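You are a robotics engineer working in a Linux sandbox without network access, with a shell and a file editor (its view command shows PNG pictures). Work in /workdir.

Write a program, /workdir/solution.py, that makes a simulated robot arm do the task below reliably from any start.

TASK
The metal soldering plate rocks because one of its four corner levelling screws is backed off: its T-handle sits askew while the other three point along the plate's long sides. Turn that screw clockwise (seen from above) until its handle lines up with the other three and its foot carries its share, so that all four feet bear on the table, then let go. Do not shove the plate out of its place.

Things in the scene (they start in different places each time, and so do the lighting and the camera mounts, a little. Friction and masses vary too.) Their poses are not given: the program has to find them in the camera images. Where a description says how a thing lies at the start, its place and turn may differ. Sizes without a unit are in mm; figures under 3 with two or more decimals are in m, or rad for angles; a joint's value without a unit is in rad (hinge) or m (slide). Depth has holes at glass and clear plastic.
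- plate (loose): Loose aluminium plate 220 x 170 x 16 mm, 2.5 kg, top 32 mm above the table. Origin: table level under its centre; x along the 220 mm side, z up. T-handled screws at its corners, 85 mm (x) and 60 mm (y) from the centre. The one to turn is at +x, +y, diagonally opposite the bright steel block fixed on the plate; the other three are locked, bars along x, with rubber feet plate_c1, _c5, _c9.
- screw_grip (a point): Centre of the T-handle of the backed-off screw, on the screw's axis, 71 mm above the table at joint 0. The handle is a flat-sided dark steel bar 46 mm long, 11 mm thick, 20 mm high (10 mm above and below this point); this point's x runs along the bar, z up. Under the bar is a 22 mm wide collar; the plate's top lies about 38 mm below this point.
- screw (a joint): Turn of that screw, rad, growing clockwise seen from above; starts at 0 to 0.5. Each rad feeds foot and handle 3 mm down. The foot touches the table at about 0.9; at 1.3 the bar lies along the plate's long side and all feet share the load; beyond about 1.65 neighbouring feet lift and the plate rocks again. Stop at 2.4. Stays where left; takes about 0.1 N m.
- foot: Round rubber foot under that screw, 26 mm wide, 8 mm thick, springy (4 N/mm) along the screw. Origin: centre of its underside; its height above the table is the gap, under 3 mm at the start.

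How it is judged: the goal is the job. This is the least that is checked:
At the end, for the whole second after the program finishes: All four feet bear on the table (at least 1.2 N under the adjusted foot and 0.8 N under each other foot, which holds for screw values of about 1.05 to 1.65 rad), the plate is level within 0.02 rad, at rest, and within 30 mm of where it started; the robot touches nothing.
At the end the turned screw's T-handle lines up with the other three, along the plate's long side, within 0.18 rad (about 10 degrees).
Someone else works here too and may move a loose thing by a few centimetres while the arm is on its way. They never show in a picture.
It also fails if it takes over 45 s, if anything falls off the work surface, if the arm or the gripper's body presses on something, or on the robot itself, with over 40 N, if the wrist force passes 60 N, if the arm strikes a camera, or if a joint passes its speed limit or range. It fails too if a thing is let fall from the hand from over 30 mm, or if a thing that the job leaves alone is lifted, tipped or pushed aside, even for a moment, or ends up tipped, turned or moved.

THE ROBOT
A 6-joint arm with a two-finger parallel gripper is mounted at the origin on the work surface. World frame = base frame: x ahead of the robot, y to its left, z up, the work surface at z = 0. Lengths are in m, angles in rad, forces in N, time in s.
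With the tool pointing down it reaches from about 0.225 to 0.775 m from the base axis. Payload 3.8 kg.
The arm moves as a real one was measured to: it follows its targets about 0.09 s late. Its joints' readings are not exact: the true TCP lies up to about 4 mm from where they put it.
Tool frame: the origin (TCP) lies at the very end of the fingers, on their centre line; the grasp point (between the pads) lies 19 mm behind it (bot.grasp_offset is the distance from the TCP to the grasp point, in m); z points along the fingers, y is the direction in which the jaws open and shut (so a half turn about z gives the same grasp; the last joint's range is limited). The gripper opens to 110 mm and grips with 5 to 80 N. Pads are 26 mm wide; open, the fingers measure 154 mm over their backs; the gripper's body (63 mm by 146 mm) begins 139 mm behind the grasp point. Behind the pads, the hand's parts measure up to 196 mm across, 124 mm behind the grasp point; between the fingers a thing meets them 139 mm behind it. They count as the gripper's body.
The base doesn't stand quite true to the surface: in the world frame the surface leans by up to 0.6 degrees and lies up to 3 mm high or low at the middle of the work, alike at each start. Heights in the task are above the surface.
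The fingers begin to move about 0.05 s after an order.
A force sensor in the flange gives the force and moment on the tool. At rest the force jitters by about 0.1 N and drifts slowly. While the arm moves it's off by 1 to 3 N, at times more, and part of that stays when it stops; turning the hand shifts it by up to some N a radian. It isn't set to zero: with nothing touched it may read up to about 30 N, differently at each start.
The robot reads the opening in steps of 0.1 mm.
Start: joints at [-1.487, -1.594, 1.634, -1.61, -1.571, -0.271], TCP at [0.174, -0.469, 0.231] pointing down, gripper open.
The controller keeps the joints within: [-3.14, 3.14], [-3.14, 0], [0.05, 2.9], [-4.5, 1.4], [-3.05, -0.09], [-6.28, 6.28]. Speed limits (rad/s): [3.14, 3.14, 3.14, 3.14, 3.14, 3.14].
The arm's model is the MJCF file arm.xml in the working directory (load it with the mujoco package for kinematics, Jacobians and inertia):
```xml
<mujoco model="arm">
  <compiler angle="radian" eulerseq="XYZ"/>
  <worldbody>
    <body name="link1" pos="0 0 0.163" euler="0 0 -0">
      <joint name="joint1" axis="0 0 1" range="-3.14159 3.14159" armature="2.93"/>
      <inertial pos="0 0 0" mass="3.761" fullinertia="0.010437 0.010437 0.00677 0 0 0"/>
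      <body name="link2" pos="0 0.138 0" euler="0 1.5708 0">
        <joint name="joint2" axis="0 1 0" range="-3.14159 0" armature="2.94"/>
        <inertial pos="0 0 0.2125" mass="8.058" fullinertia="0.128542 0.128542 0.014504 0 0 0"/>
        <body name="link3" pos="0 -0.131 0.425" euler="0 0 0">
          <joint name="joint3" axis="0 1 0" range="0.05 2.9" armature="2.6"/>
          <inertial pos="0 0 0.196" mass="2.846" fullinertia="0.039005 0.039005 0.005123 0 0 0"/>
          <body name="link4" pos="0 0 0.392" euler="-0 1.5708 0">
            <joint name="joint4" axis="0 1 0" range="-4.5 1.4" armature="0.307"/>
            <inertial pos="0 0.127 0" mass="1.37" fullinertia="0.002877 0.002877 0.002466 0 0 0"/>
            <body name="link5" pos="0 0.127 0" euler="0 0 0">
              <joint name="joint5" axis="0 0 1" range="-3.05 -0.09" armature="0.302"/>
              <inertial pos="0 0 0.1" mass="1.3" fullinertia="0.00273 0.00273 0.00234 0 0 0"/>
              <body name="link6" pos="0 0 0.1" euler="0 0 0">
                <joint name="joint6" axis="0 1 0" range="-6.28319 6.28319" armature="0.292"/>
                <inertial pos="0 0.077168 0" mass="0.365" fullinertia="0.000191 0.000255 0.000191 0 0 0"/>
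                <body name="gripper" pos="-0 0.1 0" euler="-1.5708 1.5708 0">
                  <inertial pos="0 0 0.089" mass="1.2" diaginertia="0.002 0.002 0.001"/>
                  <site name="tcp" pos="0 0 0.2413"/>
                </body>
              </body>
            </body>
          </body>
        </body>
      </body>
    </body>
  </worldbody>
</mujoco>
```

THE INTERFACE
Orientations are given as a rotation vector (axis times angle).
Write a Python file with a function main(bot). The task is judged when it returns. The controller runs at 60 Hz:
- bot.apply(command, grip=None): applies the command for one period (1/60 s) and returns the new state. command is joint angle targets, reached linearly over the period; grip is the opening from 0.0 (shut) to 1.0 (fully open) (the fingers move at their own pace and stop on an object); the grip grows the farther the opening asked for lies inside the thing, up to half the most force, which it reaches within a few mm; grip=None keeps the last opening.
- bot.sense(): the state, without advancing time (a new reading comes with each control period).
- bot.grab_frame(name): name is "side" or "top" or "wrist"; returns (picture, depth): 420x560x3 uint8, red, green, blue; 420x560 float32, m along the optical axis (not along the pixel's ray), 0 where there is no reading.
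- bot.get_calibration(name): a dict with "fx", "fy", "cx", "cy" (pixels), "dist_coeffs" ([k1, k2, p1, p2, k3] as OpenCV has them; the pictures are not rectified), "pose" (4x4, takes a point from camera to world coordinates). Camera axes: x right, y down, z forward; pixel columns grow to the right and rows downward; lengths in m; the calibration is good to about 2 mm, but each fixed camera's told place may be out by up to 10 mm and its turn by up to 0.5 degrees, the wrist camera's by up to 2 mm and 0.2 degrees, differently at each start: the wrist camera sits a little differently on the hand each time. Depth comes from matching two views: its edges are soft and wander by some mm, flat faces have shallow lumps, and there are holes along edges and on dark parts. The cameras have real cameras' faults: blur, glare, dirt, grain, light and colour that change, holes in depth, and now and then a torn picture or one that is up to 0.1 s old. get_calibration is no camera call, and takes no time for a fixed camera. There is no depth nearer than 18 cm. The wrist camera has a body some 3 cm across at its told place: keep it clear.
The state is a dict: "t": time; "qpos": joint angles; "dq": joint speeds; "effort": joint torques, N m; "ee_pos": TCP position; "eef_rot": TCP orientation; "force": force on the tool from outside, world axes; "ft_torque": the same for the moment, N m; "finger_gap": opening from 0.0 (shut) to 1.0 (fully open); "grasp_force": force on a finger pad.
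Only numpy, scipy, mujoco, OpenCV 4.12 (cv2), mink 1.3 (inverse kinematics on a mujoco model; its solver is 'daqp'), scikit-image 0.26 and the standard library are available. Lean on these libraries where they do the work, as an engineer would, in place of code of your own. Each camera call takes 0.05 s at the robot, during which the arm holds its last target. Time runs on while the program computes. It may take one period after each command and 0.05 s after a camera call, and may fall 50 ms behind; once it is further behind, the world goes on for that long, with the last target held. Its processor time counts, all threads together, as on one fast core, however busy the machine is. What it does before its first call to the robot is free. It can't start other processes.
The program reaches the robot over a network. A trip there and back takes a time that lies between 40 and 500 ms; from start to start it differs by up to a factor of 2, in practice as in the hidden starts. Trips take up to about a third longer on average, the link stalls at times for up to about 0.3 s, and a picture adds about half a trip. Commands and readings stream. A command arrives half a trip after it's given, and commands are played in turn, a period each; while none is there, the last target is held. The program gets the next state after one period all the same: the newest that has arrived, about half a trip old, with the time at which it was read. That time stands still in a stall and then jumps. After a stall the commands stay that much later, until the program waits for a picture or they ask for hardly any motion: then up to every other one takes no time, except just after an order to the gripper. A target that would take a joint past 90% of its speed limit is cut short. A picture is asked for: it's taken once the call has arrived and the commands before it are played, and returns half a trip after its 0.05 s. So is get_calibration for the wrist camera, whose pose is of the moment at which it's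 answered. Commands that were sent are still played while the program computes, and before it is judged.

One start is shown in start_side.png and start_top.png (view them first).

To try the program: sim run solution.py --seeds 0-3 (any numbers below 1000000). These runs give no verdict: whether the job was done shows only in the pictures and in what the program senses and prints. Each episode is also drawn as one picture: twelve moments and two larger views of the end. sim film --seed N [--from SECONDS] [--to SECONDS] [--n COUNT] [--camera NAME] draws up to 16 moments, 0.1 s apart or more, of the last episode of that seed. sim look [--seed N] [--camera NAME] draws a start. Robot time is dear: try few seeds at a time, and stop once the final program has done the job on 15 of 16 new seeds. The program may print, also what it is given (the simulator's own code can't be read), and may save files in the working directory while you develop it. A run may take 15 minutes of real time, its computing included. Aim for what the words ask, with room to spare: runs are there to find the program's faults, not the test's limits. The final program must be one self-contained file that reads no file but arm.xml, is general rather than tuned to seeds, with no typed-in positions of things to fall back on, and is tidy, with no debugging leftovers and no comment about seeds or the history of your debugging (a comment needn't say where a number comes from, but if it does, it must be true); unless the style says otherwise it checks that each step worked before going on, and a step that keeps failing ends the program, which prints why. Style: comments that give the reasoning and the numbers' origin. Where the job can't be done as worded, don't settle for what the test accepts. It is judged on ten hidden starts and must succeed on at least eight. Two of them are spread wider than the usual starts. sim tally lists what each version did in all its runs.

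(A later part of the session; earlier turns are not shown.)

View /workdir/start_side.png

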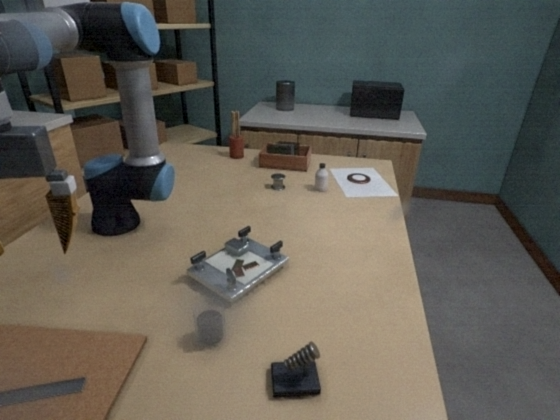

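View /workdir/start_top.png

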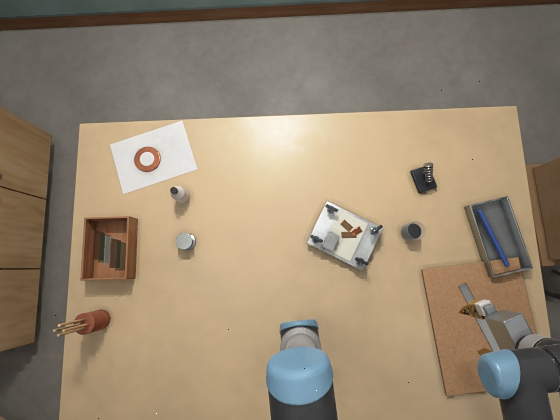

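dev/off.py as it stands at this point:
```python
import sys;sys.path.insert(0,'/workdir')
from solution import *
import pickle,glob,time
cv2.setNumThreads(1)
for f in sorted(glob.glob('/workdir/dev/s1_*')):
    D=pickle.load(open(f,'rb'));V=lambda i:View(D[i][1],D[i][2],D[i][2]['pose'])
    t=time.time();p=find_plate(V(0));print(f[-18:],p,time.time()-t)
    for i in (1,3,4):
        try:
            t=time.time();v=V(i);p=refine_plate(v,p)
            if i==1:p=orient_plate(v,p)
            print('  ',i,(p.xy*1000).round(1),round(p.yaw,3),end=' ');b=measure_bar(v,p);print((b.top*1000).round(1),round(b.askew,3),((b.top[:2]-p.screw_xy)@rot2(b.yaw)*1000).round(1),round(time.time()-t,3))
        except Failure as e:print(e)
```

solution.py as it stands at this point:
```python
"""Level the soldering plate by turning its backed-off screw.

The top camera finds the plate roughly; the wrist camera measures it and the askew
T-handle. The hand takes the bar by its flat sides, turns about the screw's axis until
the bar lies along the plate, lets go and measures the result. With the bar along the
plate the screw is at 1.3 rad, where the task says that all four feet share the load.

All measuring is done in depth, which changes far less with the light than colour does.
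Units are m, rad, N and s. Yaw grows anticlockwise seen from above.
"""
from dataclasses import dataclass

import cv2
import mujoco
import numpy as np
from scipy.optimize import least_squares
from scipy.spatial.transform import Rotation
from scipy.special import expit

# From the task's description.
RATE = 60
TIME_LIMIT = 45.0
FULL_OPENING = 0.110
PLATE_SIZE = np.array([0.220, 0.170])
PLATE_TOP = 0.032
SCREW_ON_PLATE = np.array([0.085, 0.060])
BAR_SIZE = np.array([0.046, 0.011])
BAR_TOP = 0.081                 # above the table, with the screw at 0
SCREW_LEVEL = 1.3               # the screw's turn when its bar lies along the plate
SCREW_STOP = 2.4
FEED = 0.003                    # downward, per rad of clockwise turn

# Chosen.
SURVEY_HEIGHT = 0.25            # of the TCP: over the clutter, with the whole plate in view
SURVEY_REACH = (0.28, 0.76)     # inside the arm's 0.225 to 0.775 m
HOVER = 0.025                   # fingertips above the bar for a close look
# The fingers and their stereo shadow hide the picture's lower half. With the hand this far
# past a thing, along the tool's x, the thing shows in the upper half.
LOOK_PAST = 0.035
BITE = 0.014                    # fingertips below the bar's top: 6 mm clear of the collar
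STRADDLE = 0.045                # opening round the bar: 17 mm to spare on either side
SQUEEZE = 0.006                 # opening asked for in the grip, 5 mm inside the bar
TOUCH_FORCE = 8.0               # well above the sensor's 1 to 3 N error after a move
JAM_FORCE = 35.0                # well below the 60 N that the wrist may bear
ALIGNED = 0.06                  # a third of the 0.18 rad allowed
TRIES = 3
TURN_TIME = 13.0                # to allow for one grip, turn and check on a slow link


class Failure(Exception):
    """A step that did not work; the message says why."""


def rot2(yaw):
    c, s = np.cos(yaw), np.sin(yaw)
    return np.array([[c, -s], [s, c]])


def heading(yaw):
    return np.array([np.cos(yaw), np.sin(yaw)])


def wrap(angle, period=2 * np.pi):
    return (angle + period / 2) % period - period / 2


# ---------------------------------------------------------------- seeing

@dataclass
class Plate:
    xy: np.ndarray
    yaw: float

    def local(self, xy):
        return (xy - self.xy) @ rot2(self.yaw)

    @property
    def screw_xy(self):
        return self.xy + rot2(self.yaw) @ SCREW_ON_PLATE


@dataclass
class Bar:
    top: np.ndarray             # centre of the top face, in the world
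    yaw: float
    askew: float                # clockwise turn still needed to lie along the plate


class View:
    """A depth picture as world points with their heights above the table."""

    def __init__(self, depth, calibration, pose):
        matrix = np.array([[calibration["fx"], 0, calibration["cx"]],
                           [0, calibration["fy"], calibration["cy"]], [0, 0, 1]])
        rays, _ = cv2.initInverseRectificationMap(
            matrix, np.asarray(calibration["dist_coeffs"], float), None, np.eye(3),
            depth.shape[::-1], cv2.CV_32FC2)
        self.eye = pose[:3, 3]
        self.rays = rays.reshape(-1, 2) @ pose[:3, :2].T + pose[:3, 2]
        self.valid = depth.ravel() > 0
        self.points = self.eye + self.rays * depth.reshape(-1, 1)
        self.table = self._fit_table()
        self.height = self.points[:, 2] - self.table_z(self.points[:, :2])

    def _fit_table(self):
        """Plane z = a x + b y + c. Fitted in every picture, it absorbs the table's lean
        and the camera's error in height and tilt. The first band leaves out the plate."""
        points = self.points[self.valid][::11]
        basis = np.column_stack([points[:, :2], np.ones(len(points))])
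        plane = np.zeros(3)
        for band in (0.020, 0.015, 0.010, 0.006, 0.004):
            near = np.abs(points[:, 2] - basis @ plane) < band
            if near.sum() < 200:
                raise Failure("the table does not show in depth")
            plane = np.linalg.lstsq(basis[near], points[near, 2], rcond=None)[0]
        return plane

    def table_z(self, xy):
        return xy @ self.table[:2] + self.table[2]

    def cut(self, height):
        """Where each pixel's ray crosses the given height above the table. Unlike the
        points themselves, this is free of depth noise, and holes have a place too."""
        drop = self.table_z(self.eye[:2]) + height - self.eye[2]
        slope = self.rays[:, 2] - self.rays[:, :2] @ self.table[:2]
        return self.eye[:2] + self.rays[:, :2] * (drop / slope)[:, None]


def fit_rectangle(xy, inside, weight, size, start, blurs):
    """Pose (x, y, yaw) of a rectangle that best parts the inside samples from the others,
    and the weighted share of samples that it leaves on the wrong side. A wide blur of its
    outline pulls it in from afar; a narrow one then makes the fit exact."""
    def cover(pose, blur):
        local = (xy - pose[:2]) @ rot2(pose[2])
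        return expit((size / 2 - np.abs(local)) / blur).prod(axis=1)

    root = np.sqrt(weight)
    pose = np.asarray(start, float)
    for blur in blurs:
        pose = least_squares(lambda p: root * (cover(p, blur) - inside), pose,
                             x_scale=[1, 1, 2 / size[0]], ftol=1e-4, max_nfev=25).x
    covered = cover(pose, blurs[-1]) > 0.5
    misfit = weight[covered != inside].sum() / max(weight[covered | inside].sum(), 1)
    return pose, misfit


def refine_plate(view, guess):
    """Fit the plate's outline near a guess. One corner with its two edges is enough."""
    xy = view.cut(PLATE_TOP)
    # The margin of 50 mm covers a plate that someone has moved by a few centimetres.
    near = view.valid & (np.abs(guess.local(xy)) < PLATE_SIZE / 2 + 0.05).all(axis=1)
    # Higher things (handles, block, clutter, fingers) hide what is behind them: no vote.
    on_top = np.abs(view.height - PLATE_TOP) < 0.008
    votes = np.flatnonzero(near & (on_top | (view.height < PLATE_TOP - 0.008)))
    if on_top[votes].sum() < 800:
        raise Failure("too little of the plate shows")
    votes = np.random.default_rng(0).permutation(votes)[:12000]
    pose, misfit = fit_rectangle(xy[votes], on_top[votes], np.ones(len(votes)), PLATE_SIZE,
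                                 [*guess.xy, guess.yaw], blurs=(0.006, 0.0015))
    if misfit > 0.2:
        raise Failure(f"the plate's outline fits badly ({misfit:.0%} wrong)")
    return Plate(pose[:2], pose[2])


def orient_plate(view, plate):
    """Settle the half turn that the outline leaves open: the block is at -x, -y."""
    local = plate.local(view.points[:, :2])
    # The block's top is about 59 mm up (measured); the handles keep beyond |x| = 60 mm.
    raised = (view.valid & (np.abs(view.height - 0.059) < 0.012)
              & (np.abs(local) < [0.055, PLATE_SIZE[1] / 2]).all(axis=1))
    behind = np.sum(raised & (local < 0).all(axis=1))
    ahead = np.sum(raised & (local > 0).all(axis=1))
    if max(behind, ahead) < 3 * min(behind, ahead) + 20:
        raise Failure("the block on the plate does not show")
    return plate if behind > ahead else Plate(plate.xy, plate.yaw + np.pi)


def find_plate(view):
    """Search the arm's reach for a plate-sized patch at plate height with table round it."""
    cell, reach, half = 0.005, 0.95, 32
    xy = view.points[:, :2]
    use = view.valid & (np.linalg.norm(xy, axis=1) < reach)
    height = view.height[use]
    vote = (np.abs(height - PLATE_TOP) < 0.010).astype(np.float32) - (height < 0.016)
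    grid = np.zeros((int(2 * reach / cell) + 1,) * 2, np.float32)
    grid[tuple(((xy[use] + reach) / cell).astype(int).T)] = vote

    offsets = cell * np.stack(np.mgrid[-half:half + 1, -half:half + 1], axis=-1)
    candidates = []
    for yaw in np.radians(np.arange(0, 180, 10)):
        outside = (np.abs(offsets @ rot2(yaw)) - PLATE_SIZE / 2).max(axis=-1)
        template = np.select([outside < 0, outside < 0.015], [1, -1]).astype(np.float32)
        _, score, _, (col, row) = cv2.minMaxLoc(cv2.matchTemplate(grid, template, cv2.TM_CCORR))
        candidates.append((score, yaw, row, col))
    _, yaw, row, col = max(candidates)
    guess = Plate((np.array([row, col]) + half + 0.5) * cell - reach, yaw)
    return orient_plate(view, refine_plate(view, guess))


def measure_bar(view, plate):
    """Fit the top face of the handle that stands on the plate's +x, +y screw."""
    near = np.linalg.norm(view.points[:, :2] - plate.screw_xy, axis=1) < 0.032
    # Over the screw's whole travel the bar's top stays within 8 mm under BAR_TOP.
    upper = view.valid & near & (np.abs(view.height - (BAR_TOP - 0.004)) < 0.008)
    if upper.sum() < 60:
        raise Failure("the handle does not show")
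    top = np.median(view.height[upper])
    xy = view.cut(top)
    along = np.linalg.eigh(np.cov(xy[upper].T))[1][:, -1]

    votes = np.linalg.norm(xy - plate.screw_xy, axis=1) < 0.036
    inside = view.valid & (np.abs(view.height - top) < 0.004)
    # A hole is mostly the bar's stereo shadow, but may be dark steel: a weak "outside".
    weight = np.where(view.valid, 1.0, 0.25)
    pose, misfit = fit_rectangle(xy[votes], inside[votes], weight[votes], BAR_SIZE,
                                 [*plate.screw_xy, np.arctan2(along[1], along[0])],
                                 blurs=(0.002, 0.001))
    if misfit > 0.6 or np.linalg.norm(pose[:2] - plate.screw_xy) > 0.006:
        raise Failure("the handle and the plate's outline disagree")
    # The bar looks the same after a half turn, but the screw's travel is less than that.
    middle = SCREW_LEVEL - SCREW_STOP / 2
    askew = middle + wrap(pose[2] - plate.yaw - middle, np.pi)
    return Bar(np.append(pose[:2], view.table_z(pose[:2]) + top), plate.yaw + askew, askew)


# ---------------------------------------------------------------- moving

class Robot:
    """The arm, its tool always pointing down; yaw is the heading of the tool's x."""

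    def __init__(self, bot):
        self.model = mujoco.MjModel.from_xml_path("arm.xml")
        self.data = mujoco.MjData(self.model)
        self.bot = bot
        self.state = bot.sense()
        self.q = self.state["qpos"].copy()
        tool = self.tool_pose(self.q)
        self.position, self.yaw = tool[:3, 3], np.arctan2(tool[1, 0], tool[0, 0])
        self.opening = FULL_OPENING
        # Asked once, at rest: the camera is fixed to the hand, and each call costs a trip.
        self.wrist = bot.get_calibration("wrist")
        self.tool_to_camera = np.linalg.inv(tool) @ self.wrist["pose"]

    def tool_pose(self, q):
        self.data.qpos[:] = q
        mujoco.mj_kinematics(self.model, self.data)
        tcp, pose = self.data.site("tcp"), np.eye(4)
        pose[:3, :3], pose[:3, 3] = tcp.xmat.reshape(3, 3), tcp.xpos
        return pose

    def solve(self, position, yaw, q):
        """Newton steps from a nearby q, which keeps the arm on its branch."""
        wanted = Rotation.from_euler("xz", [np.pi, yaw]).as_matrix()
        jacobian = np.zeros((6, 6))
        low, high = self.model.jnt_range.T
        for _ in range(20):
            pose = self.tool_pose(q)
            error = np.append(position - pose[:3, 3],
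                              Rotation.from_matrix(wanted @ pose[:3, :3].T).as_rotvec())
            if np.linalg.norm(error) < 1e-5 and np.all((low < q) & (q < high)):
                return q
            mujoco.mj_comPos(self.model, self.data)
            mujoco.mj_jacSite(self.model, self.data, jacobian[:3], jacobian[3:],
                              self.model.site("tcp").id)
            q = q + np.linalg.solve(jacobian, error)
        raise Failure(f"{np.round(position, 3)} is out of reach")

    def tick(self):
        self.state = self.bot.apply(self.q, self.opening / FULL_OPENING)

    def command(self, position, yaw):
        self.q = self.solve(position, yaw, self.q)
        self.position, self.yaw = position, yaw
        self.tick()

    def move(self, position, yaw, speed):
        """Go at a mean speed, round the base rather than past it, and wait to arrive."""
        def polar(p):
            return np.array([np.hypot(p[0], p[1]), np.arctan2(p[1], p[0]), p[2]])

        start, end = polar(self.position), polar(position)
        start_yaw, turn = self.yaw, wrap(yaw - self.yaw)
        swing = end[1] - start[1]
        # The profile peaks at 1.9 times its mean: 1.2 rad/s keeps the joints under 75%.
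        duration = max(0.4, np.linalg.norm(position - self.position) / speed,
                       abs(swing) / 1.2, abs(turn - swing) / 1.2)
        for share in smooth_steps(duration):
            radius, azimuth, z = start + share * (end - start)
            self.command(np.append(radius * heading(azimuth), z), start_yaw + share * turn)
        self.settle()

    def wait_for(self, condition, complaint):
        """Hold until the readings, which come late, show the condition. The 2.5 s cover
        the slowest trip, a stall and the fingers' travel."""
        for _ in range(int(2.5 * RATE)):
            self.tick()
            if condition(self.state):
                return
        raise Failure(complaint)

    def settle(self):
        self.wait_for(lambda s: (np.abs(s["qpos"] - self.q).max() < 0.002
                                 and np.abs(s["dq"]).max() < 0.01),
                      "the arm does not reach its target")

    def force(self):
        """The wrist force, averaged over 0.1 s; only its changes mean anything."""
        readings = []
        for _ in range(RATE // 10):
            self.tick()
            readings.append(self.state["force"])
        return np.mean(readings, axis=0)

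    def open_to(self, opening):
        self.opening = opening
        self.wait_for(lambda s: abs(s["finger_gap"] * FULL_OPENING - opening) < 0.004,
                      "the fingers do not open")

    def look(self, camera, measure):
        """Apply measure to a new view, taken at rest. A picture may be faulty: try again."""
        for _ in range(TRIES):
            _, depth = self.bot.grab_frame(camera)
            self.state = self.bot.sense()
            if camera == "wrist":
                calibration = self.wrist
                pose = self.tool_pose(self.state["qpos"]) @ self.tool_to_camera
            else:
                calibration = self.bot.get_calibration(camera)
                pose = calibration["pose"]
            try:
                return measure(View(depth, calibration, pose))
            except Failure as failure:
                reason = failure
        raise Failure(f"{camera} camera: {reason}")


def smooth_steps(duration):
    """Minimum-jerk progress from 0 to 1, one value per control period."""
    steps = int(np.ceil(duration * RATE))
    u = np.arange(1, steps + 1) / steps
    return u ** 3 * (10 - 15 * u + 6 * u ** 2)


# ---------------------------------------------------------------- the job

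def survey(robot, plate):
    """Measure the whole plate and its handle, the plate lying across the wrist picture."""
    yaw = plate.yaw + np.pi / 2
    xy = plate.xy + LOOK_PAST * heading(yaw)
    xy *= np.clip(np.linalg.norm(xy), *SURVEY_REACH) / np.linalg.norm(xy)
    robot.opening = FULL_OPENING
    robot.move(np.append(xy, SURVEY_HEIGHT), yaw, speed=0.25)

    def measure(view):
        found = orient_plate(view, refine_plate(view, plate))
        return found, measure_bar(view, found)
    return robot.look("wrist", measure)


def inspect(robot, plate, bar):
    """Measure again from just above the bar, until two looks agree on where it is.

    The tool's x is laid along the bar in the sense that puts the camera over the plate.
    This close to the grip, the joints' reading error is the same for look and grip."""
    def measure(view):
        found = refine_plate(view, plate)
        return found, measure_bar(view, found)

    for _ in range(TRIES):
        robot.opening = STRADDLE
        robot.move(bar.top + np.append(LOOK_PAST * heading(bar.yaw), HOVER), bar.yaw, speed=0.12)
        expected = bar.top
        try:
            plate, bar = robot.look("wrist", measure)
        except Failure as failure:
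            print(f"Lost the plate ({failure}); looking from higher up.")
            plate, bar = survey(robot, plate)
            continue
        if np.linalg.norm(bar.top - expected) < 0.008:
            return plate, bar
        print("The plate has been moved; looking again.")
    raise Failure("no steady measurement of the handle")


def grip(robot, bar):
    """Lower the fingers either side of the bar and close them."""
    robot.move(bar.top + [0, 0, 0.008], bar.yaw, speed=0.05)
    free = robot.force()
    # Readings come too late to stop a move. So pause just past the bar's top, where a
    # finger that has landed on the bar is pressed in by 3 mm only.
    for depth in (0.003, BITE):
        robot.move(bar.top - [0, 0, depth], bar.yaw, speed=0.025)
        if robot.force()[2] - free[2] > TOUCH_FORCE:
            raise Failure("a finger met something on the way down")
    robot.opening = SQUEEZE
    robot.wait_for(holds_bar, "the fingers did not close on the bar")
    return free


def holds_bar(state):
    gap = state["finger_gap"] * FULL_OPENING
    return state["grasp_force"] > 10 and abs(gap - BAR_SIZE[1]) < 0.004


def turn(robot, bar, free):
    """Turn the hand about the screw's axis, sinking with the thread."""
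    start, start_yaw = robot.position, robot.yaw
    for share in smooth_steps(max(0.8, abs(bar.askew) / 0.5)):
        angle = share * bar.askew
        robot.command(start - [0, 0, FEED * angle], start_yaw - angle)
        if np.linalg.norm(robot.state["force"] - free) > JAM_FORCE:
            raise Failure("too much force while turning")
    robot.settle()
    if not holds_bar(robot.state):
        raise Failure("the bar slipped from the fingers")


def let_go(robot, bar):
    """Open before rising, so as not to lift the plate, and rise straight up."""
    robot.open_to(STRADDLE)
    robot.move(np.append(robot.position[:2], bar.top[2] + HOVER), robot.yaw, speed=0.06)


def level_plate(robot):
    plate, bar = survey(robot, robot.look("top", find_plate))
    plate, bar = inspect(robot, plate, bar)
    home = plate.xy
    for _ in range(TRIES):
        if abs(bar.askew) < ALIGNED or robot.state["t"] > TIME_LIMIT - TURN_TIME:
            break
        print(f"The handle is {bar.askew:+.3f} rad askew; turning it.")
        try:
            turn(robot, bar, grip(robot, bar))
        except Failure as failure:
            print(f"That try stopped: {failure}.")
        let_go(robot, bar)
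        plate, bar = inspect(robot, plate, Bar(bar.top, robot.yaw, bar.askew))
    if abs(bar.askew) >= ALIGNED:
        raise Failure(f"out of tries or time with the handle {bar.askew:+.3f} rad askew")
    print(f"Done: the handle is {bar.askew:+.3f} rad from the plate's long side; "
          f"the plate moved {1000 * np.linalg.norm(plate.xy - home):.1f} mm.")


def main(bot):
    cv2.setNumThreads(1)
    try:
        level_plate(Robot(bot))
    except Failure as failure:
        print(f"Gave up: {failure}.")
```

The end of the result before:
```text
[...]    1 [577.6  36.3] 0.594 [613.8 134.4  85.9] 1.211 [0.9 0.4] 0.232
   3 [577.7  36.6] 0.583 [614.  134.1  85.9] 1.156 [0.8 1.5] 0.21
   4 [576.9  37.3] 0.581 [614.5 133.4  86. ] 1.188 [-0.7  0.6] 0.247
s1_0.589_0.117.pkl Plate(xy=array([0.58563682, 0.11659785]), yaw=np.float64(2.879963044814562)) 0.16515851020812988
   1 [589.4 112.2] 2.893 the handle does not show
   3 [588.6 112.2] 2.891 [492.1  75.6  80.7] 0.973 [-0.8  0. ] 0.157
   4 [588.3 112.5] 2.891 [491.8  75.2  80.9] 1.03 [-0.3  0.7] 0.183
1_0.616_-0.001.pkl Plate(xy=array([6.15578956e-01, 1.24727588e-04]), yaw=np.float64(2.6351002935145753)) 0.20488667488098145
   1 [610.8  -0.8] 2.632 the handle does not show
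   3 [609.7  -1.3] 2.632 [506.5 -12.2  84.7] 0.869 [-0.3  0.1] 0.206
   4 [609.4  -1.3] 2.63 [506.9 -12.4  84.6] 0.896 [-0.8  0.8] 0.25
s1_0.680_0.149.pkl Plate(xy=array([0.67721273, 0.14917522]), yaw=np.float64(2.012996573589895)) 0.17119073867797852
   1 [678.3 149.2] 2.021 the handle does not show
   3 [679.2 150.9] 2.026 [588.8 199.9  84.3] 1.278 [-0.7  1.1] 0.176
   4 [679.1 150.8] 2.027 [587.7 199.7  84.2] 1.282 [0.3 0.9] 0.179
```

```bash
cd /workdir; cat > dev/wrap.py <<'E'

import pickle as _pk
_main=main
class _B:
    def __init__(s,b): s.b=b;s.log=[];s.fr=[]
    def sense(s): return s.b.sense()
    def get_calibration(s,n): return s.b.get_calibration(n)
    def apply(s,q,g=None):
        r=s.b.apply(q,g);s.log.append((r,q,g));return r
    def grab_frame(s,n):
        r=s.b.grab_frame(n);s.fr.append((n,*r,s.b.sense()));return r
_mb=measure_bar
def measure_bar(v,p):
    b=_mb(v,p);print('  plate',(p.xy*1000).round(1),round(p.yaw,3),'bar',(b.top*1000).round(1),round(b.askew,3),'h',round(1000*(b.top[2]-v.table_z(b.top[:2])),1),'off',((b.top[:2]-p.screw_xy)@rot2(b.yaw)*1000).round(1));return b
def main(bot):
    B=_B(bot)
    try:_main(B)
    finally:
        k='%.1f'%B.log[0][0]['force'][0];print('key',k)
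        _pk.dump((B.log,B.fr,bot.get_calibration('top')),open('dev/r_%s.pkl'%k,'wb'))
E
cat > dev/plot.py <<'E'
import pickle,glob,cv2,numpy as np,sys,os
from scipy.spatial.transform import Rotation as R
ims=[]
for f in sorted(glob.glob('/workdir/dev/r_*.pkl'),key=os.path.getmtime)[-int(sys.argv[1]):]:
    L,fr,_=pickle.load(open(f,'rb'));S=[l[0] for l in L]
    t=np.array([s['t'] for s in S]);g=np.array([s['grasp_force'] for s in S]);F=np.array([s['force'] for s in S]);M=np.array([s['ft_torque'] for s in S])
    Rm=R.from_rotvec([s['eef_rot'] for s in S]).as_matrix();yaw=np.unwrap(np.arctan2(Rm[:,1,0],Rm[:,0,0]));gap=np.array([s['finger_gap'] for s in S])*110;z=np.array([s['ee_pos'][2] for s in S])
    i=np.flatnonzero(g>1)
    if not len(i):continue
    a=max(i[0]-45,0);F=F-F[a];Ft=np.einsum('nji,nj->ni',Rm,F);t0=t[i[0]]-3
    im=np.full((300,900,3),255,'u1')
    for v in range(-20,21,5):cv2.line(im,(0,150-v*7),(900,150-v*7),(220,220,220) if v else (0,0,0))
    for y,c in((Ft[:,0],(0,0,255)),(Ft[:,1],(0,160,0)),(F[:,2],(255,0,0)),(g/2,(0,0,0)),((M[:,2]-M[a,2])*50,(255,0,255)),((yaw-yaw[a])*10,(0,200,200)),((z-z[a])*1000,(200,200,0))):
        cv2.polylines(im,[np.c_[(t-t0)*100,150-y*7].astype('i4')],False,c)
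    cv2.putText(im,f[13:]+' gap %.1f'%np.median(gap[i]),(5,290),0,.5,(0,0,0));ims.append(im)
if len(ims)%2:ims.append(ims[0]*0)
cv2.imwrite('/workdir/dev/a.png',np.vstack([np.hstack(ims[i:i+2]) for i in range(0,len(ims),2)]))
E
cat solution.py dev/wrap.py > dev/t.py; sim run dev/t.py --seeds 0-3; python dev/plot.py 4
```

View /workdir/dev/a.png

```text
seed 0: ran (14.97 s, 0.51 s of it while the program computed)
  peaks (forces smoothed over 0.04 s; joint_speed as a share of its limit): {'wrist_N': 2.84, 'joint_speed': 0.29}
  printed:
      plate [610.1  -3. ] 2.624 bar [507.6 -12.8  84.9] 0.853 h 78.4 off [-1.1  0.1]
      plate [609.7  -1.6] 2.625 bar [506.9 -12.4  84.6] 0.917 h 78.7 off [-0.4  0.9]
    The handle is +0.917 rad askew; turning it.
      plate [610.9  -1.4] 2.628 bar [506.6 -11.9  82. ] 0.002 h 76.0 off [0.8 0.4]
    Done: the handle is +0.002 rad from the plate's long side; the plate moved 1.2 mm.
    key 5.2
seed 1: ran (14.87 s, 0.61 s of it while the program computed)
  peaks (forces smoothed over 0.04 s; joint_speed as a share of its limit): {'wrist_N': 3.94, 'joint_speed': 0.31}
  printed:
      plate [580.5  37.7] 0.594 bar [617.  133.   85.7] 1.096 h 78.8 off [-1.9  0.7]
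      plate [582.1  37.1] 0.589 bar [617.6 133.8  85.9] 1.138 h 79.4 off [-0.2  1.9]
    The handle is +1.138 rad askew; turning it.
      plate [580.8  34.7] 0.594 bar [617.2 132.3  82.5] 0.017 h 76.1 off [-0.2  0.6]
    Done: the handle is +0.017 rad from the plate's long side; the plate moved 2.8 mm.
    key 1.4
seed 2: ran (14.85 s, 0.52 s of it while the program computed)
  peaks (forces smoothed over 0.04 s; joint_speed as a share of its limit): {'wrist_N': 5.03, 'joint_speed': 0.31}
  printed:
      plate [549.4   5.1] 1.328 bar [511.6 101.8  82.2] 1.0 h 79.1 off [-0.2  0.1]
      plate [550.2   6.9] 1.328 bar [511.6 102.6  82.9] 0.998 h 79.2 off [-0.3  1.4]
    The handle is +0.998 rad askew; turning it.
      plate [550.5   6.5] 1.335 bar [512.3 103.2  80. ] -0.023 h 76.2 off [ 0.1 -0.2]
    Done: the handle is -0.023 rad from the plate's long side; the plate moved 0.5 mm.
    key -0.3
seed 3: ran (15.17 s, 0.53 s of it while the program computed)
  peaks (forces smoothed over 0.04 s; joint_speed as a share of its limit): {'wrist_N': 2.25, 'joint_speed': 0.46}
  printed:
      plate [438.3  -3.9] 6.097 bar [531.1  37.7  84.8] 1.256 h 79.9 off [-2.3  0.8]
      plate [438.2  -4.1] 6.094 bar [532.1  39.4  85. ] 1.241 h 80.1 off [0.  1.1]
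    The handle is +1.241 rad askew; turning it.
      plate [436.6  -3.5] 6.095 bar [531.   39.6  81.2] -0.008 h 76.4 off [-0.3 -0. ]
    Done: the handle is -0.008 rad from the plate's long side; the plate moved 1.7 mm.
    key 4.7
seed 0 drawn, picture: /workdir/pics/film_16_0.png
seed 1 drawn, picture: /workdir/pics/film_16_1.png
seed 2 drawn, picture: /workdir/pics/film_16_2.png
seed 3 drawn, picture: /workdir/pics/film_16_3.png
4 run
```

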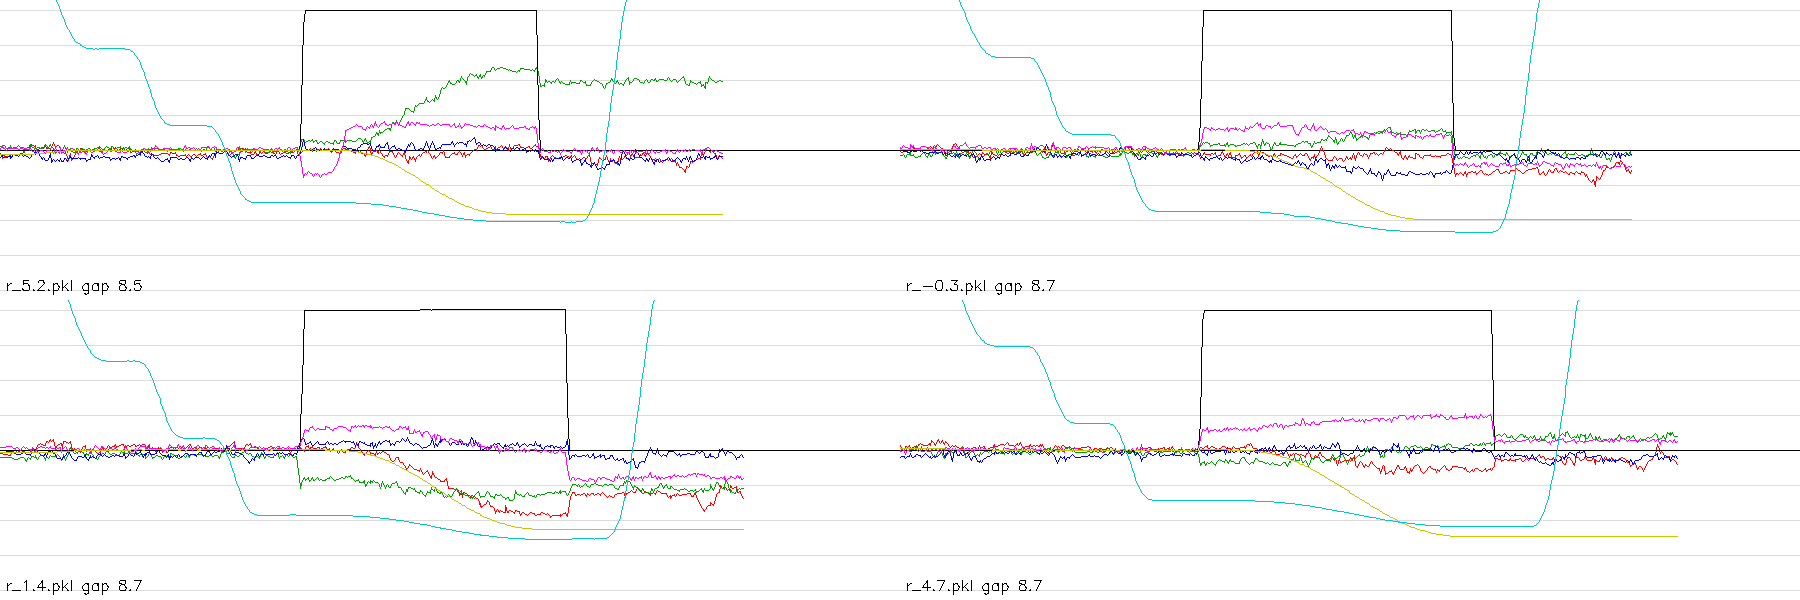

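```bash
cd /workdir; python - <<'E'
s=open('solution.py').read()
def rep(a,b):
    global s
    assert s.count(a)==1,a
    s=s.replace(a,b)
rep('''    """Search the arm's reach for a plate-sized patch at plate height with table round it."""''',
'''    """Search the arm's reach for a plate-sized patch at plate height with table round it.
    Its yaw is found up to a half turn."""''')
rep("    return orient_plate(view, refine_plate(view, guess))\n","    return refine_plate(view, guess)\n")
rep('''def wrap(angle''','''def azimuth(point):
    return np.arctan2(point[1], point[0])


def wrap(angle''')
rep("[*plate.screw_xy, np.arctan2(along[1], along[0])],\n                                 blurs","[*plate.screw_xy, azimuth(along)], blurs")
rep("np.arctan2(tool[1, 0], tool[0, 0])","azimuth(tool[:, 0])")
rep("np.arctan2(p[1], p[0]), p[2]","azimuth(p), p[2]")
rep('''        start_yaw, turn = self.yaw, wrap(yaw - self.yaw)
        swing = end[1] - start[1]
''','''        start_yaw = self.yaw
        swing = end[1] - start[1]                   # about the first joint's share of the yaw
        twist = wrap(yaw - start_yaw - swing)       # the last joint's share, the short way
''')
rep("abs(turn - swing) / 1.2","abs(twist) / 1.2")
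rep('''            radius, azimuth, z = start + share * (end - start)
            self.command(np.append(radius * heading(azimuth), z), start_yaw + share * turn)
''','''            radius, angle, z = start + share * (end - start)
            self.command(np.append(radius * heading(angle), z),
                         start_yaw + share * (swing + twist))
''')
rep('''    yaw = plate.yaw + np.pi / 2
''','''    # Of the two such yaws, the one that moves the last joint less leaves it room for later.
    untwisted = robot.yaw + azimuth(plate.xy) - azimuth(robot.position)
    yaw = untwisted + wrap(plate.yaw + np.pi / 2 - untwisted, np.pi)
''')
rep('''    gap = state["finger_gap"] * FULL_OPENING
    return state["grasp_force"] > 10 and abs(gap - BAR_SIZE[1]) < 0.004
''','''    """The fingers flex, so the bar reads as about 8.6 mm (measured); the collar, or a
    bar caught crosswise, would read far more."""
    return (state["grasp_force"] > 10
            and state["finger_gap"] * FULL_OPENING < BAR_SIZE[1] + 0.002)
''')
rep('''def rot2(''','''class OutOfTime(Exception):
    """Unlike a Failure, never answered with another try."""


def rot2(''')
rep('''        for _ in range(TRIES):
            _, depth =''','''        for _ in range(TRIES):
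            if self.state["t"] > TIME_LIMIT - LOOK_TIME:
                raise OutOfTime("no time left for another look")
            _, depth =''')
rep('''    except Failure as failure:
        print(f"Gave up''','''    except (Failure, OutOfTime) as failure:
        print(f"Gave up''')
rep('''on a slow link
''','''on a slow link
LOOK_TIME = 6.0                 # to allow for one picture and the move that follows it
''')
rep("# well below the 60 N that the wrist may bear","# over its shift in a turn (10 N seen), under the 60 N limit")
rep('''def level_plate(robot):
    plate, bar = survey(robot, robot.look("top", find_plate))
''','''def locate(robot):
    """A rough place for the plate, from the top camera or, should that fail, the side one."""
    try:
        return robot.look("top", find_plate)
    except Failure as failure:
        print(f"Plate not found ({failure}); trying the side camera.")
        return robot.look("side", find_plate)


def level_plate(robot):
    plate, bar = survey(robot, locate(robot))
''')
rep('''    """Lower the fingers either side of the bar and close them."""''','''    """Lower the fingers either side of the bar and close them. Returns the wrist force
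    with nothing touched."""''')
open('solution.py','w').write(s)
E
cat > dev/off2.py <<'E'
import sys;sys.path.insert(0,'/workdir')
from solution import *
import pickle,glob
from scipy.ndimage import gaussian_filter
for f in sorted(glob.glob('/workdir/dev/s0_*')):
    d=pickle.load(open(f,'rb'));o=[]
    for n in('top','side'):
        try:p=find_plate(View(d[n][1],d[n][2],d[n][2]['pose']));o.append((p.xy.round(3),round(p.yaw%np.pi,3)))
        except Failure as e:o.append(e)
    print(o)
# synthetic holes on the dark pixels of close views
rng=np.random.default_rng(1)
for f in sorted(glob.glob('/workdir/dev/s1_*')):
    D=pickle.load(open(f,'rb'));V=lambda i,dp=None:View(D[i][1] if dp is None else dp,D[i][2],D[i][2]['pose'])
    p=orient_plate(V(1),refine_plate(V(1),find_plate(V(0))));v=V(4);p=refine_plate(v,p);b0=measure_bar(v,p)
    for fr in(.3,.5,.7,.85):
        o=[]
        for k in range(4):
            n=gaussian_filter(rng.normal(size=(420,560)),2.5);dp=D[4][1].copy();dp[(n<np.quantile(n,fr))&(v.height.reshape(420,560)>.066)]=0
            try:b=measure_bar(V(4,dp),p);o.append('%.1fmm %.2f'%(np.linalg.norm(b.top-b0.top)*1e3,b.askew-b0.askew))
            except Failure as e:o.append(str(e)[:18])
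        print(fr,o)
E
python dev/off2.py
```

View /workdir/pics/film_16_1.png

```text
[(array([0.571, 0.048]), np.float64(0.606)), (array([0.584, 0.026]), np.float64(0.584))]
[(array([ 0.437, -0.009]), np.float64(2.975)), (array([ 0.441, -0.003]), np.float64(2.953))]
[(array([0.556, 0.007]), np.float64(1.338)), (array([0.559, 0.004]), np.float64(1.328))]
[(array([0.616, 0.   ]), np.float64(2.635)), (array([ 0.607, -0.007]), np.float64(2.628))]
[(array([0.586, 0.117]), np.float64(2.88)), (array([0.582, 0.096]), np.float64(2.891))]
[(array([0.677, 0.149]), np.float64(2.013)), (array([0.672, 0.14 ]), np.float64(2.024))]
0.3 ['0.3mm -0.01', '0.8mm 0.02', '0.5mm -0.02', '0.4mm 0.03']
0.5 ['0.6mm 0.01', '0.4mm -0.01', '0.4mm 0.01', '0.5mm -0.02']
0.7 ['0.2mm 0.03', '0.6mm -0.03', '0.9mm 0.04', '0.6mm 0.03']
0.85 ['the handle and the', 'the handle and the', 'the handle and the', 'the handle and the']
0.3 ['0.2mm -0.03', '0.3mm 0.01', '0.1mm 0.00', '0.2mm 0.01']
0.5 ['0.5mm 0.00', '4.4mm 0.04', '0.1mm 0.03', '0.3mm -0.01']
0.7 ['0.2mm 0.03', '0.5mm -0.01', '1.2mm 0.01', '0.2mm 0.00']
0.85 ['0.8mm 0.00', 'the handle and the', 'the handle and the', 'the handle and the']
0.3 ['0.6mm -0.01', '0.2mm 0.03', '0.8mm 0.00', '1.3mm -0.01']
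0.5 ['0.2mm -0.00', '0.1mm 0.02', '0.4mm 0.02', '0.1mm 0.00']
0.7 ['0.9mm -0.01', '0.8mm 0.01', '0.2mm -0.01', '2.2mm -0.03']
0.85 ['the handle and the', 'the handle and the', 'the handle and the', '1.2mm 0.08']
0.3 ['0.1mm 0.01', '0.1mm 0.00', '0.3mm 0.02', '0.2mm 0.02']
0.5 ['2.8mm -0.00', '0.4mm 0.02', '0.5mm -0.00', '1.2mm -0.00']
0.7 ['0.6mm -0.00', '0.4mm 0.01', '0.4mm -0.00', '0.8mm -0.01']
0.85 ['2.1mm -0.06', 'the handle and the', '1.0mm -0.03', '0.1mm 0.01']
0.3 ['0.4mm 0.02', '0.2mm 0.00', '0.2mm 0.01', '0.1mm -0.00']
0.5 ['0.7mm -0.00', '0.2mm 0.02', '0.3mm -0.01', '0.2mm 0.02']
0.7 ['0.1mm 0.00', '0.8mm -0.01', '0.2mm -0.01', '0.4mm -0.01']
0.85 ['the handle and the', '0.3mm -0.00', 'the handle and the', '0.7mm -0.04']
0.3 ['0.0mm 0.01', '0.0mm -0.00', '0.2mm -0.01', '0.1mm 0.01']
0.5 ['0.6mm 0.00', '0.3mm -0.00', '0.3mm -0.00', '0.3mm -0.02']
0.7 ['2.4mm 0.02', '2.8mm 0.05', '4.3mm 0.04', '0.4mm -0.02']
0.85 ['0.6mm -0.00', 'the handle and the', 'the handle and the', 'the handle and the']
```

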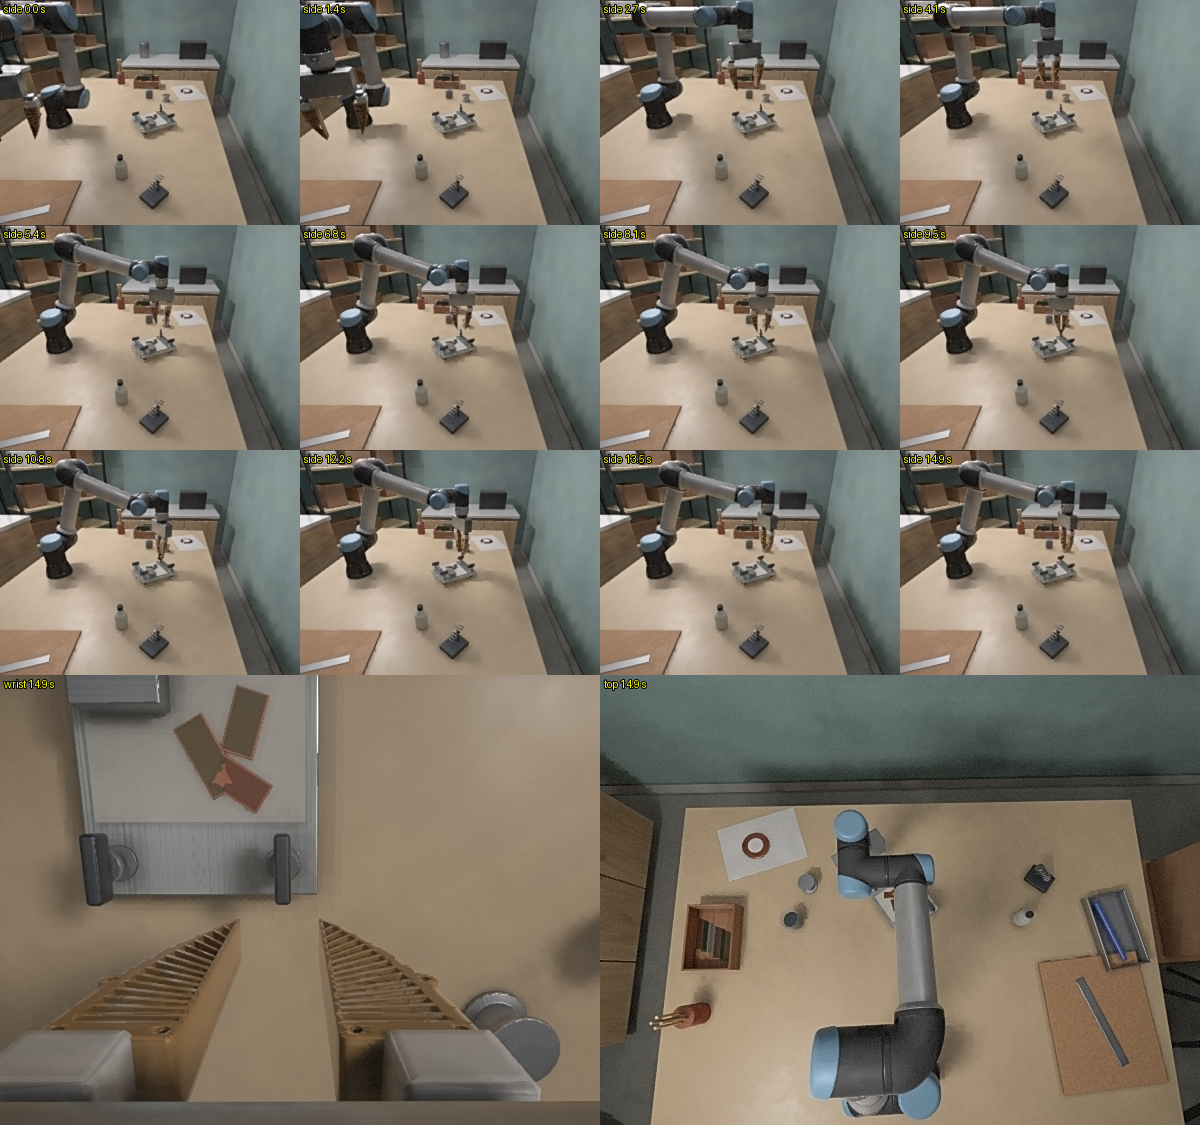

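```bash
cd /workdir; cat solution.py dev/wrap.py > dev/t.py; sim run dev/t.py --seeds 100-107 | grep -v drawn; python dev/plot.py 8
```

View /workdir/dev/a.png

```text
seed 100: ran (14.79 s, 0.57 s of it while the program computed)
  peaks (forces smoothed over 0.04 s; joint_speed as a share of its limit): {'wrist_N': 4.72, 'joint_speed': 0.7}
  printed:
      plate [557.1 -69.7] 4.04 bar [ 550.7 -173.1   83.8] 0.815 h 77.8 off [-0.5 -0.3]
      plate [556.8 -71.8] 4.044 bar [ 551.1 -174.6   84. ] 0.793 h 78.6 off [-1.1  0. ]
    The handle is +0.793 rad askew; turning it.
      plate [557.  -70.9] 4.04 bar [ 550.8 -174.3   81.7] 0.006 h 76.3 off [-0.2 -0.4]
    Done: the handle is +0.006 rad from the plate's long side; the plate moved 1.0 mm.
    key 12.0
seed 101: ran (16.05 s, 0.62 s of it while the program computed)
  peaks (forces smoothed over 0.04 s; joint_speed as a share of its limit): {'wrist_N': 4.32, 'joint_speed': 0.3}
  printed:
      plate [581.5  82.2] 2.901 bar [486.   45.2  84.8] 1.148 h 78.9 off [-1.7  0.4]
      plate [580.5  83.8] 2.904 bar [484.2  45.   84.9] 1.147 h 79.4 off [0.2 0.7]
    The handle is +1.147 rad askew; turning it.
      plate [581.7  84.1] 2.909 bar [484.2  45.6  81.6] 0.01 h 76.0 off [ 1. -0.]
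    Done: the handle is +0.010 rad from the plate's long side; the plate moved 1.2 mm.
    key 10.6
seed 102: ran (15.81 s, 0.53 s of it while the program computed)
  peaks (forces smoothed over 0.04 s; joint_speed as a share of its limit): {'wrist_N': 3.78, 'joint_speed': 0.68}
  printed:
      plate [461.4  22.3] 4.988 bar [542.1 -43.   82.2] 0.944 h 78.3 off [-0.2  0.1]
      plate [459.4  21.3] 4.99 bar [540.  -42.7  82.2] 0.97 h 79.0 off [-0.8  1.1]
    The handle is +0.970 rad askew; turning it.
      plate [459.8  23.4] 4.989 bar [540.4 -42.7  79.4] -0.008 h 76.3 off [ 0.6 -0.6]
    Done: the handle is -0.008 rad from the plate's long side; the plate moved 2.1 mm.
    key 10.3
seed 103: ran (14.15 s, 0.56 s of it while the program computed)
  peaks (forces smoothed over 0.04 s; joint_speed as a share of its limit): {'wrist_N': 3.32, 'joint_speed': 0.68}
  printed:
      plate [ 478.5 -161.1] 5.309 bar [ 575.2 -195.9   84. ] 0.886 h 77.9 off [-0.8  1.7]
      plate [ 480.3 -158.9] 5.32 bar [ 577.  -193.4   84.5] 0.871 h 78.6 off [-1.1  1.1]
    The handle is +0.871 rad askew; turning it.
      plate [ 480.1 -158.2] 5.315 bar [ 577.2 -193.4   81.9] 0.01 h 76.2 off [-1. -0.]
    Done: the handle is +0.010 rad from the plate's long side; the plate moved 0.8 mm.
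    key 2.8
seed 104: ran (15.72 s, 0.63 s of it while the program computed)
  peaks (forces smoothed over 0.04 s; joint_speed as a share of its limit): {'wrist_N': 1.48, 'joint_speed': 0.69}
  printed:
      plate [575.1  88.4] 6.058 bar [669.7 127.9  84.9] 1.128 h 78.8 off [-1.1  1.3]
      plate [576.5  89.2] 6.054 bar [671.5 129.4  85.7] 1.118 h 79.6 off [-0.1  1.8]
    The handle is +1.118 rad askew; turning it.
      plate [574.6  89.5] 6.052 bar [671.7 128.4  82.3] -0.021 h 76.3 off [0.6 0.1]
    Done: the handle is -0.021 rad from the plate's long side; the plate moved 1.9 mm.
    key 2.1
seed 105: ran (15.23 s, 0.5 s of it while the program computed)
  peaks (forces smoothed over 0.04 s; joint_speed as a share of its limit): {'wrist_N': 3.11, 'joint_speed': 0.31}
  printed:
      plate [545.2  66.9] 0.866 bar [554.5 169.5  83.3] 1.086 h 79.1 off [-1.   0.5]
      plate [545.6  67.9] 0.871 bar [553.3 170.7  84.2] 1.08 h 79.6 off [-0.4  1.3]
    The handle is +1.080 rad askew; turning it.
      plate [543.8  68.7] 0.872 bar [552.1 172.4  80.9] -0.022 h 76.3 off [-0.3  0.4]
    Done: the handle is -0.022 rad from the plate's long side; the plate moved 1.9 mm.
    key 4.1
seed 106: ran (14.13 s, 0.51 s of it while the program computed)
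  peaks (forces smoothed over 0.04 s; joint_speed as a share of its limit): {'wrist_N': 1.88, 'joint_speed': 0.32}
  printed:
      plate [ 637.9 -110.8] 2.178 bar [540.4 -74.3  83.8] 0.758 h 78.4 off [-0.1 -1. ]
      plate [ 637.6 -110.4] 2.179 bar [540.3 -75.4  84.2] 0.802 h 78.7 off [-0.5  0.4]
    The handle is +0.802 rad askew; turning it.
      plate [ 638.3 -111.6] 2.175 bar [540.  -76.1  81.8] 0.014 h 76.3 off [0.1 0.6]
    Done: the handle is +0.014 rad from the plate's long side; the plate moved 1.3 mm.
    key 0.8
seed 107: ran (14.42 s, 0.46 s of it while the program computed)
  peaks (forces smoothed over 0.04 s; joint_speed as a share of its limit): {'wrist_N': 2.7, 'joint_speed': 0.3}
  printed:
      plate [594.3 -95.1] 1.018 bar [588.3   6.3  83.1] 1.068 h 79.4 off [-2.3  0.9]
      plate [594.9 -94.2] 1.022 bar [587.3   8.9  83.5] 1.06 h 79.4 off [-0.2  1. ]
    The handle is +1.060 rad askew; turning it.
      plate [593.1 -95.3] 1.016 bar [586.5   9.1  80.4] 0.01 h 76.3 off [0.3 0.5]
    Done: the handle is +0.010 rad from the plate's long side; the plate moved 2.1 mm.
    key -1.2
8 run
```

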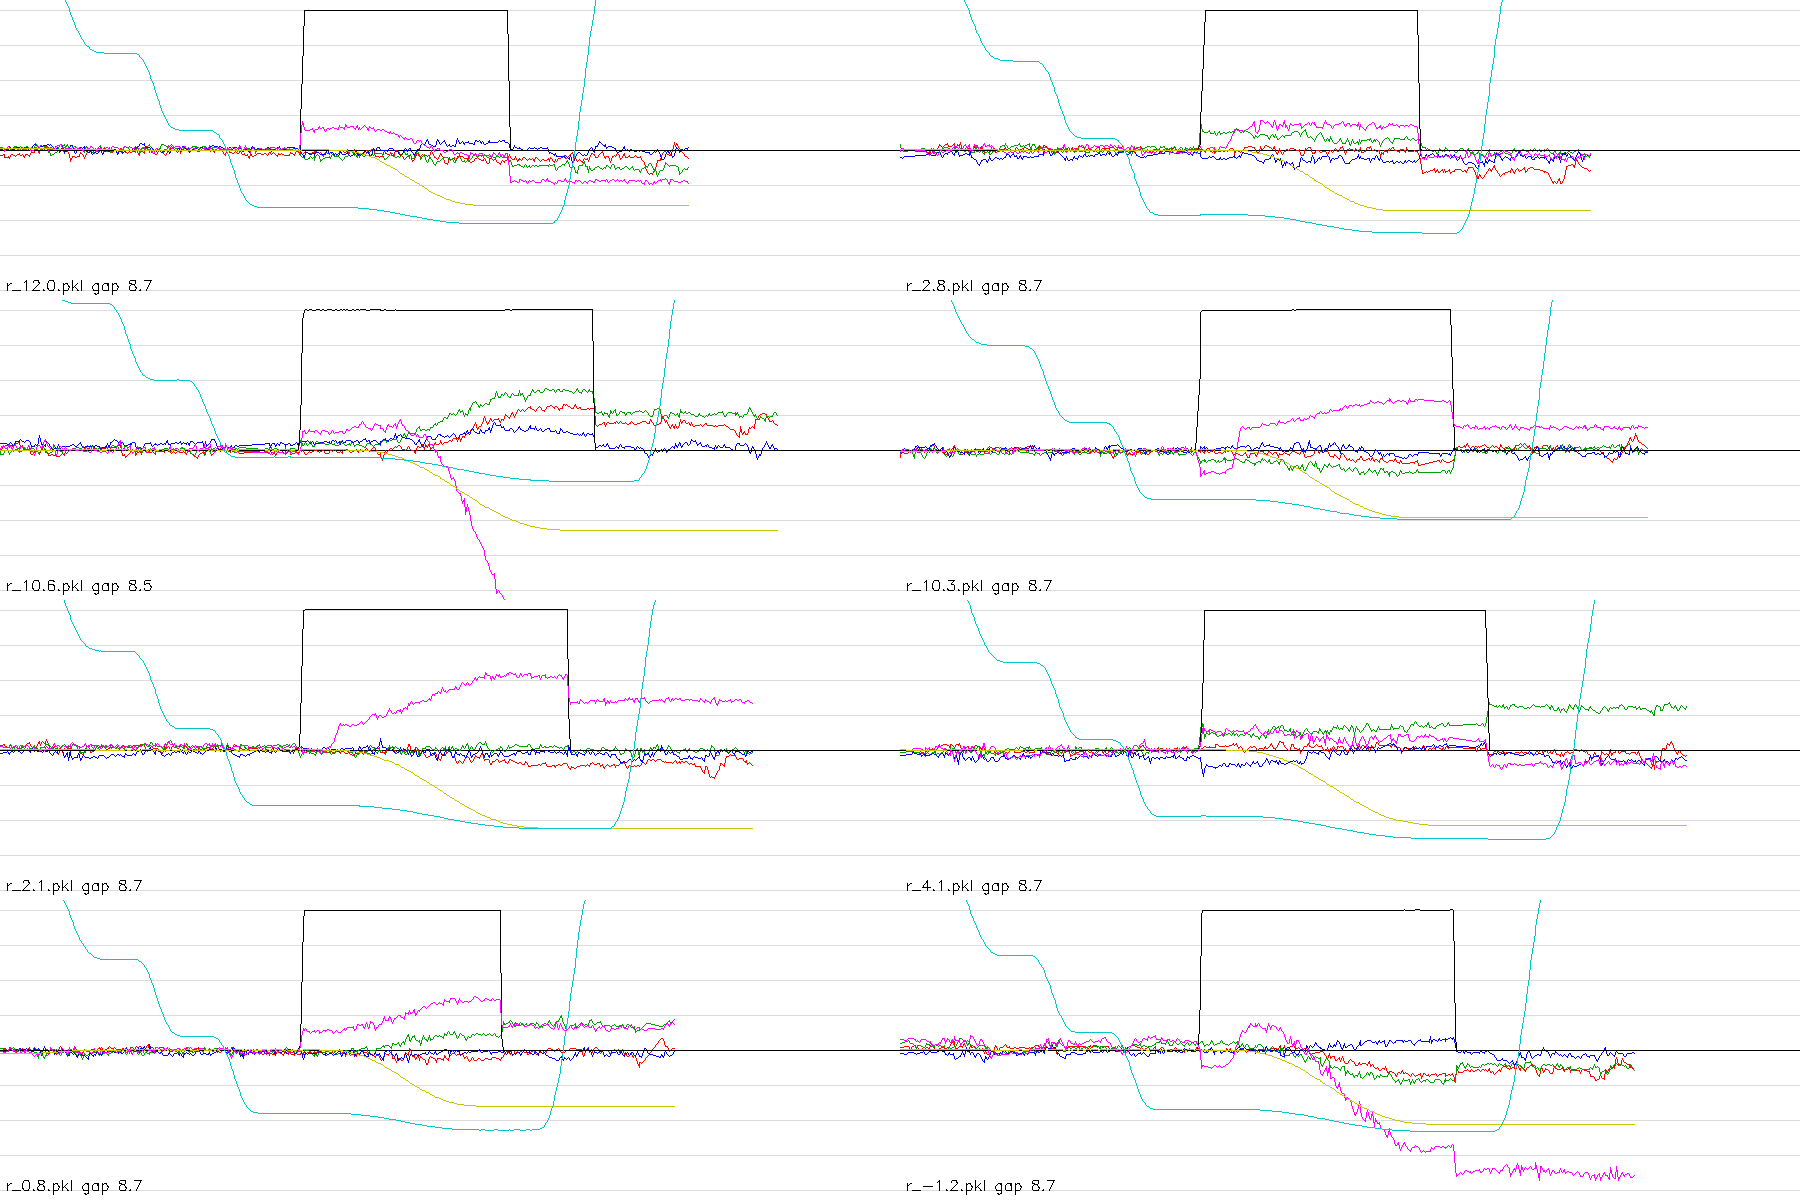

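```bash
cd /workdir; cat > dev/off3.py <<'E'
import sys;sys.path.insert(0,'/workdir')
from solution import *
import pickle,glob,os
d=pickle.load(open(glob.glob('dev/s0_*')[0],'rb'));W=d['wrist'][2]
def TT(s):
    T=np.eye(4);T[:3,:3]=Rotation.from_rotvec(s['eef_rot']).as_matrix();T[:3,3]=s['ee_pos'];return T
HE=np.linalg.inv(TT(d['s']))@W['pose'];rng=np.random.default_rng(0)
for f in sorted(glob.glob('dev/r_*'),key=os.path.getmtime):
    L,fr,tc=pickle.load(open(f,'rb'))
    V=[View(x[2],tc,tc['pose']) if x[0]=='top' else View(x[2],W,TT(x[3])@HE) for x in fr]
    p0=find_plate(V[0]);p=orient_plate(V[1],refine_plate(V[1],p0));o=[]
    for v in V[1:3]:
        ref=refine_plate(v,p);r=''
        for k in range(8):
            g=Plate(ref.xy+.05*heading(k*np.pi/4),ref.yaw+rng.uniform(-.25,.25))
            try:q=refine_plate(v,g);r+='.' if np.linalg.norm(q.screw_xy-ref.screw_xy)<.002 and abs(q.yaw-ref.yaw)<.015 else 'X'
            except Failure:r+='f'
        o.append(r)
    print(f,((p.xy-p0.xy)*1000).round(),round(wrap(p.yaw-p0.yaw,np.pi),3),o,'q6',np.round([min(l[1][5] for l in L),max(l[1][5] for l in L)],2))
E
python dev/off3.py
```

```text
dev/r_5.2.pkl [-6. -3.] 0.008 ['........', '........'] q6 [-1.32  0.24]
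dev/r_-0.3.pkl [-6. -2.] 0.003 ['........', '........'] q6 [-0.27  1.82]
dev/r_1.4.pkl [ 10. -11.] -0.013 ['........', '........'] q6 [-0.27  2.58]
dev/r_4.7.pkl [0. 4.] -0.012 ['........', '........'] q6 [-0.27  3.15]
dev/r_12.0.pkl [ 5. 13.] -0.013 ['........', '........'] q6 [-2.3   0.29]
dev/r_2.8.pkl [ -1. -20.] -0.018 ['........', '........'] q6 [-3.59 -0.27]
dev/r_10.6.pkl [ 0. -1.] 0.003 ['........', '........'] q6 [-1.48  0.06]
dev/r_10.3.pkl [-7. -8.] -0.016 ['........', '........'] q6 [-3.15 -0.27]
dev/r_2.1.pkl [ 9. -6.] -0.014 ['........', '........'] q6 [-4.04 -0.27]
dev/r_4.1.pkl [ -8. -13.] -0.003 ['........', '........'] q6 [-0.27  2.38]
dev/r_0.8.pkl [1. 3.] 0.001 ['........', '........'] q6 [-1.04  0.61]
dev/r_-1.2.pkl [6. 9.] 0.013 ['........', '........'] q6 [-0.27  1.96]
```

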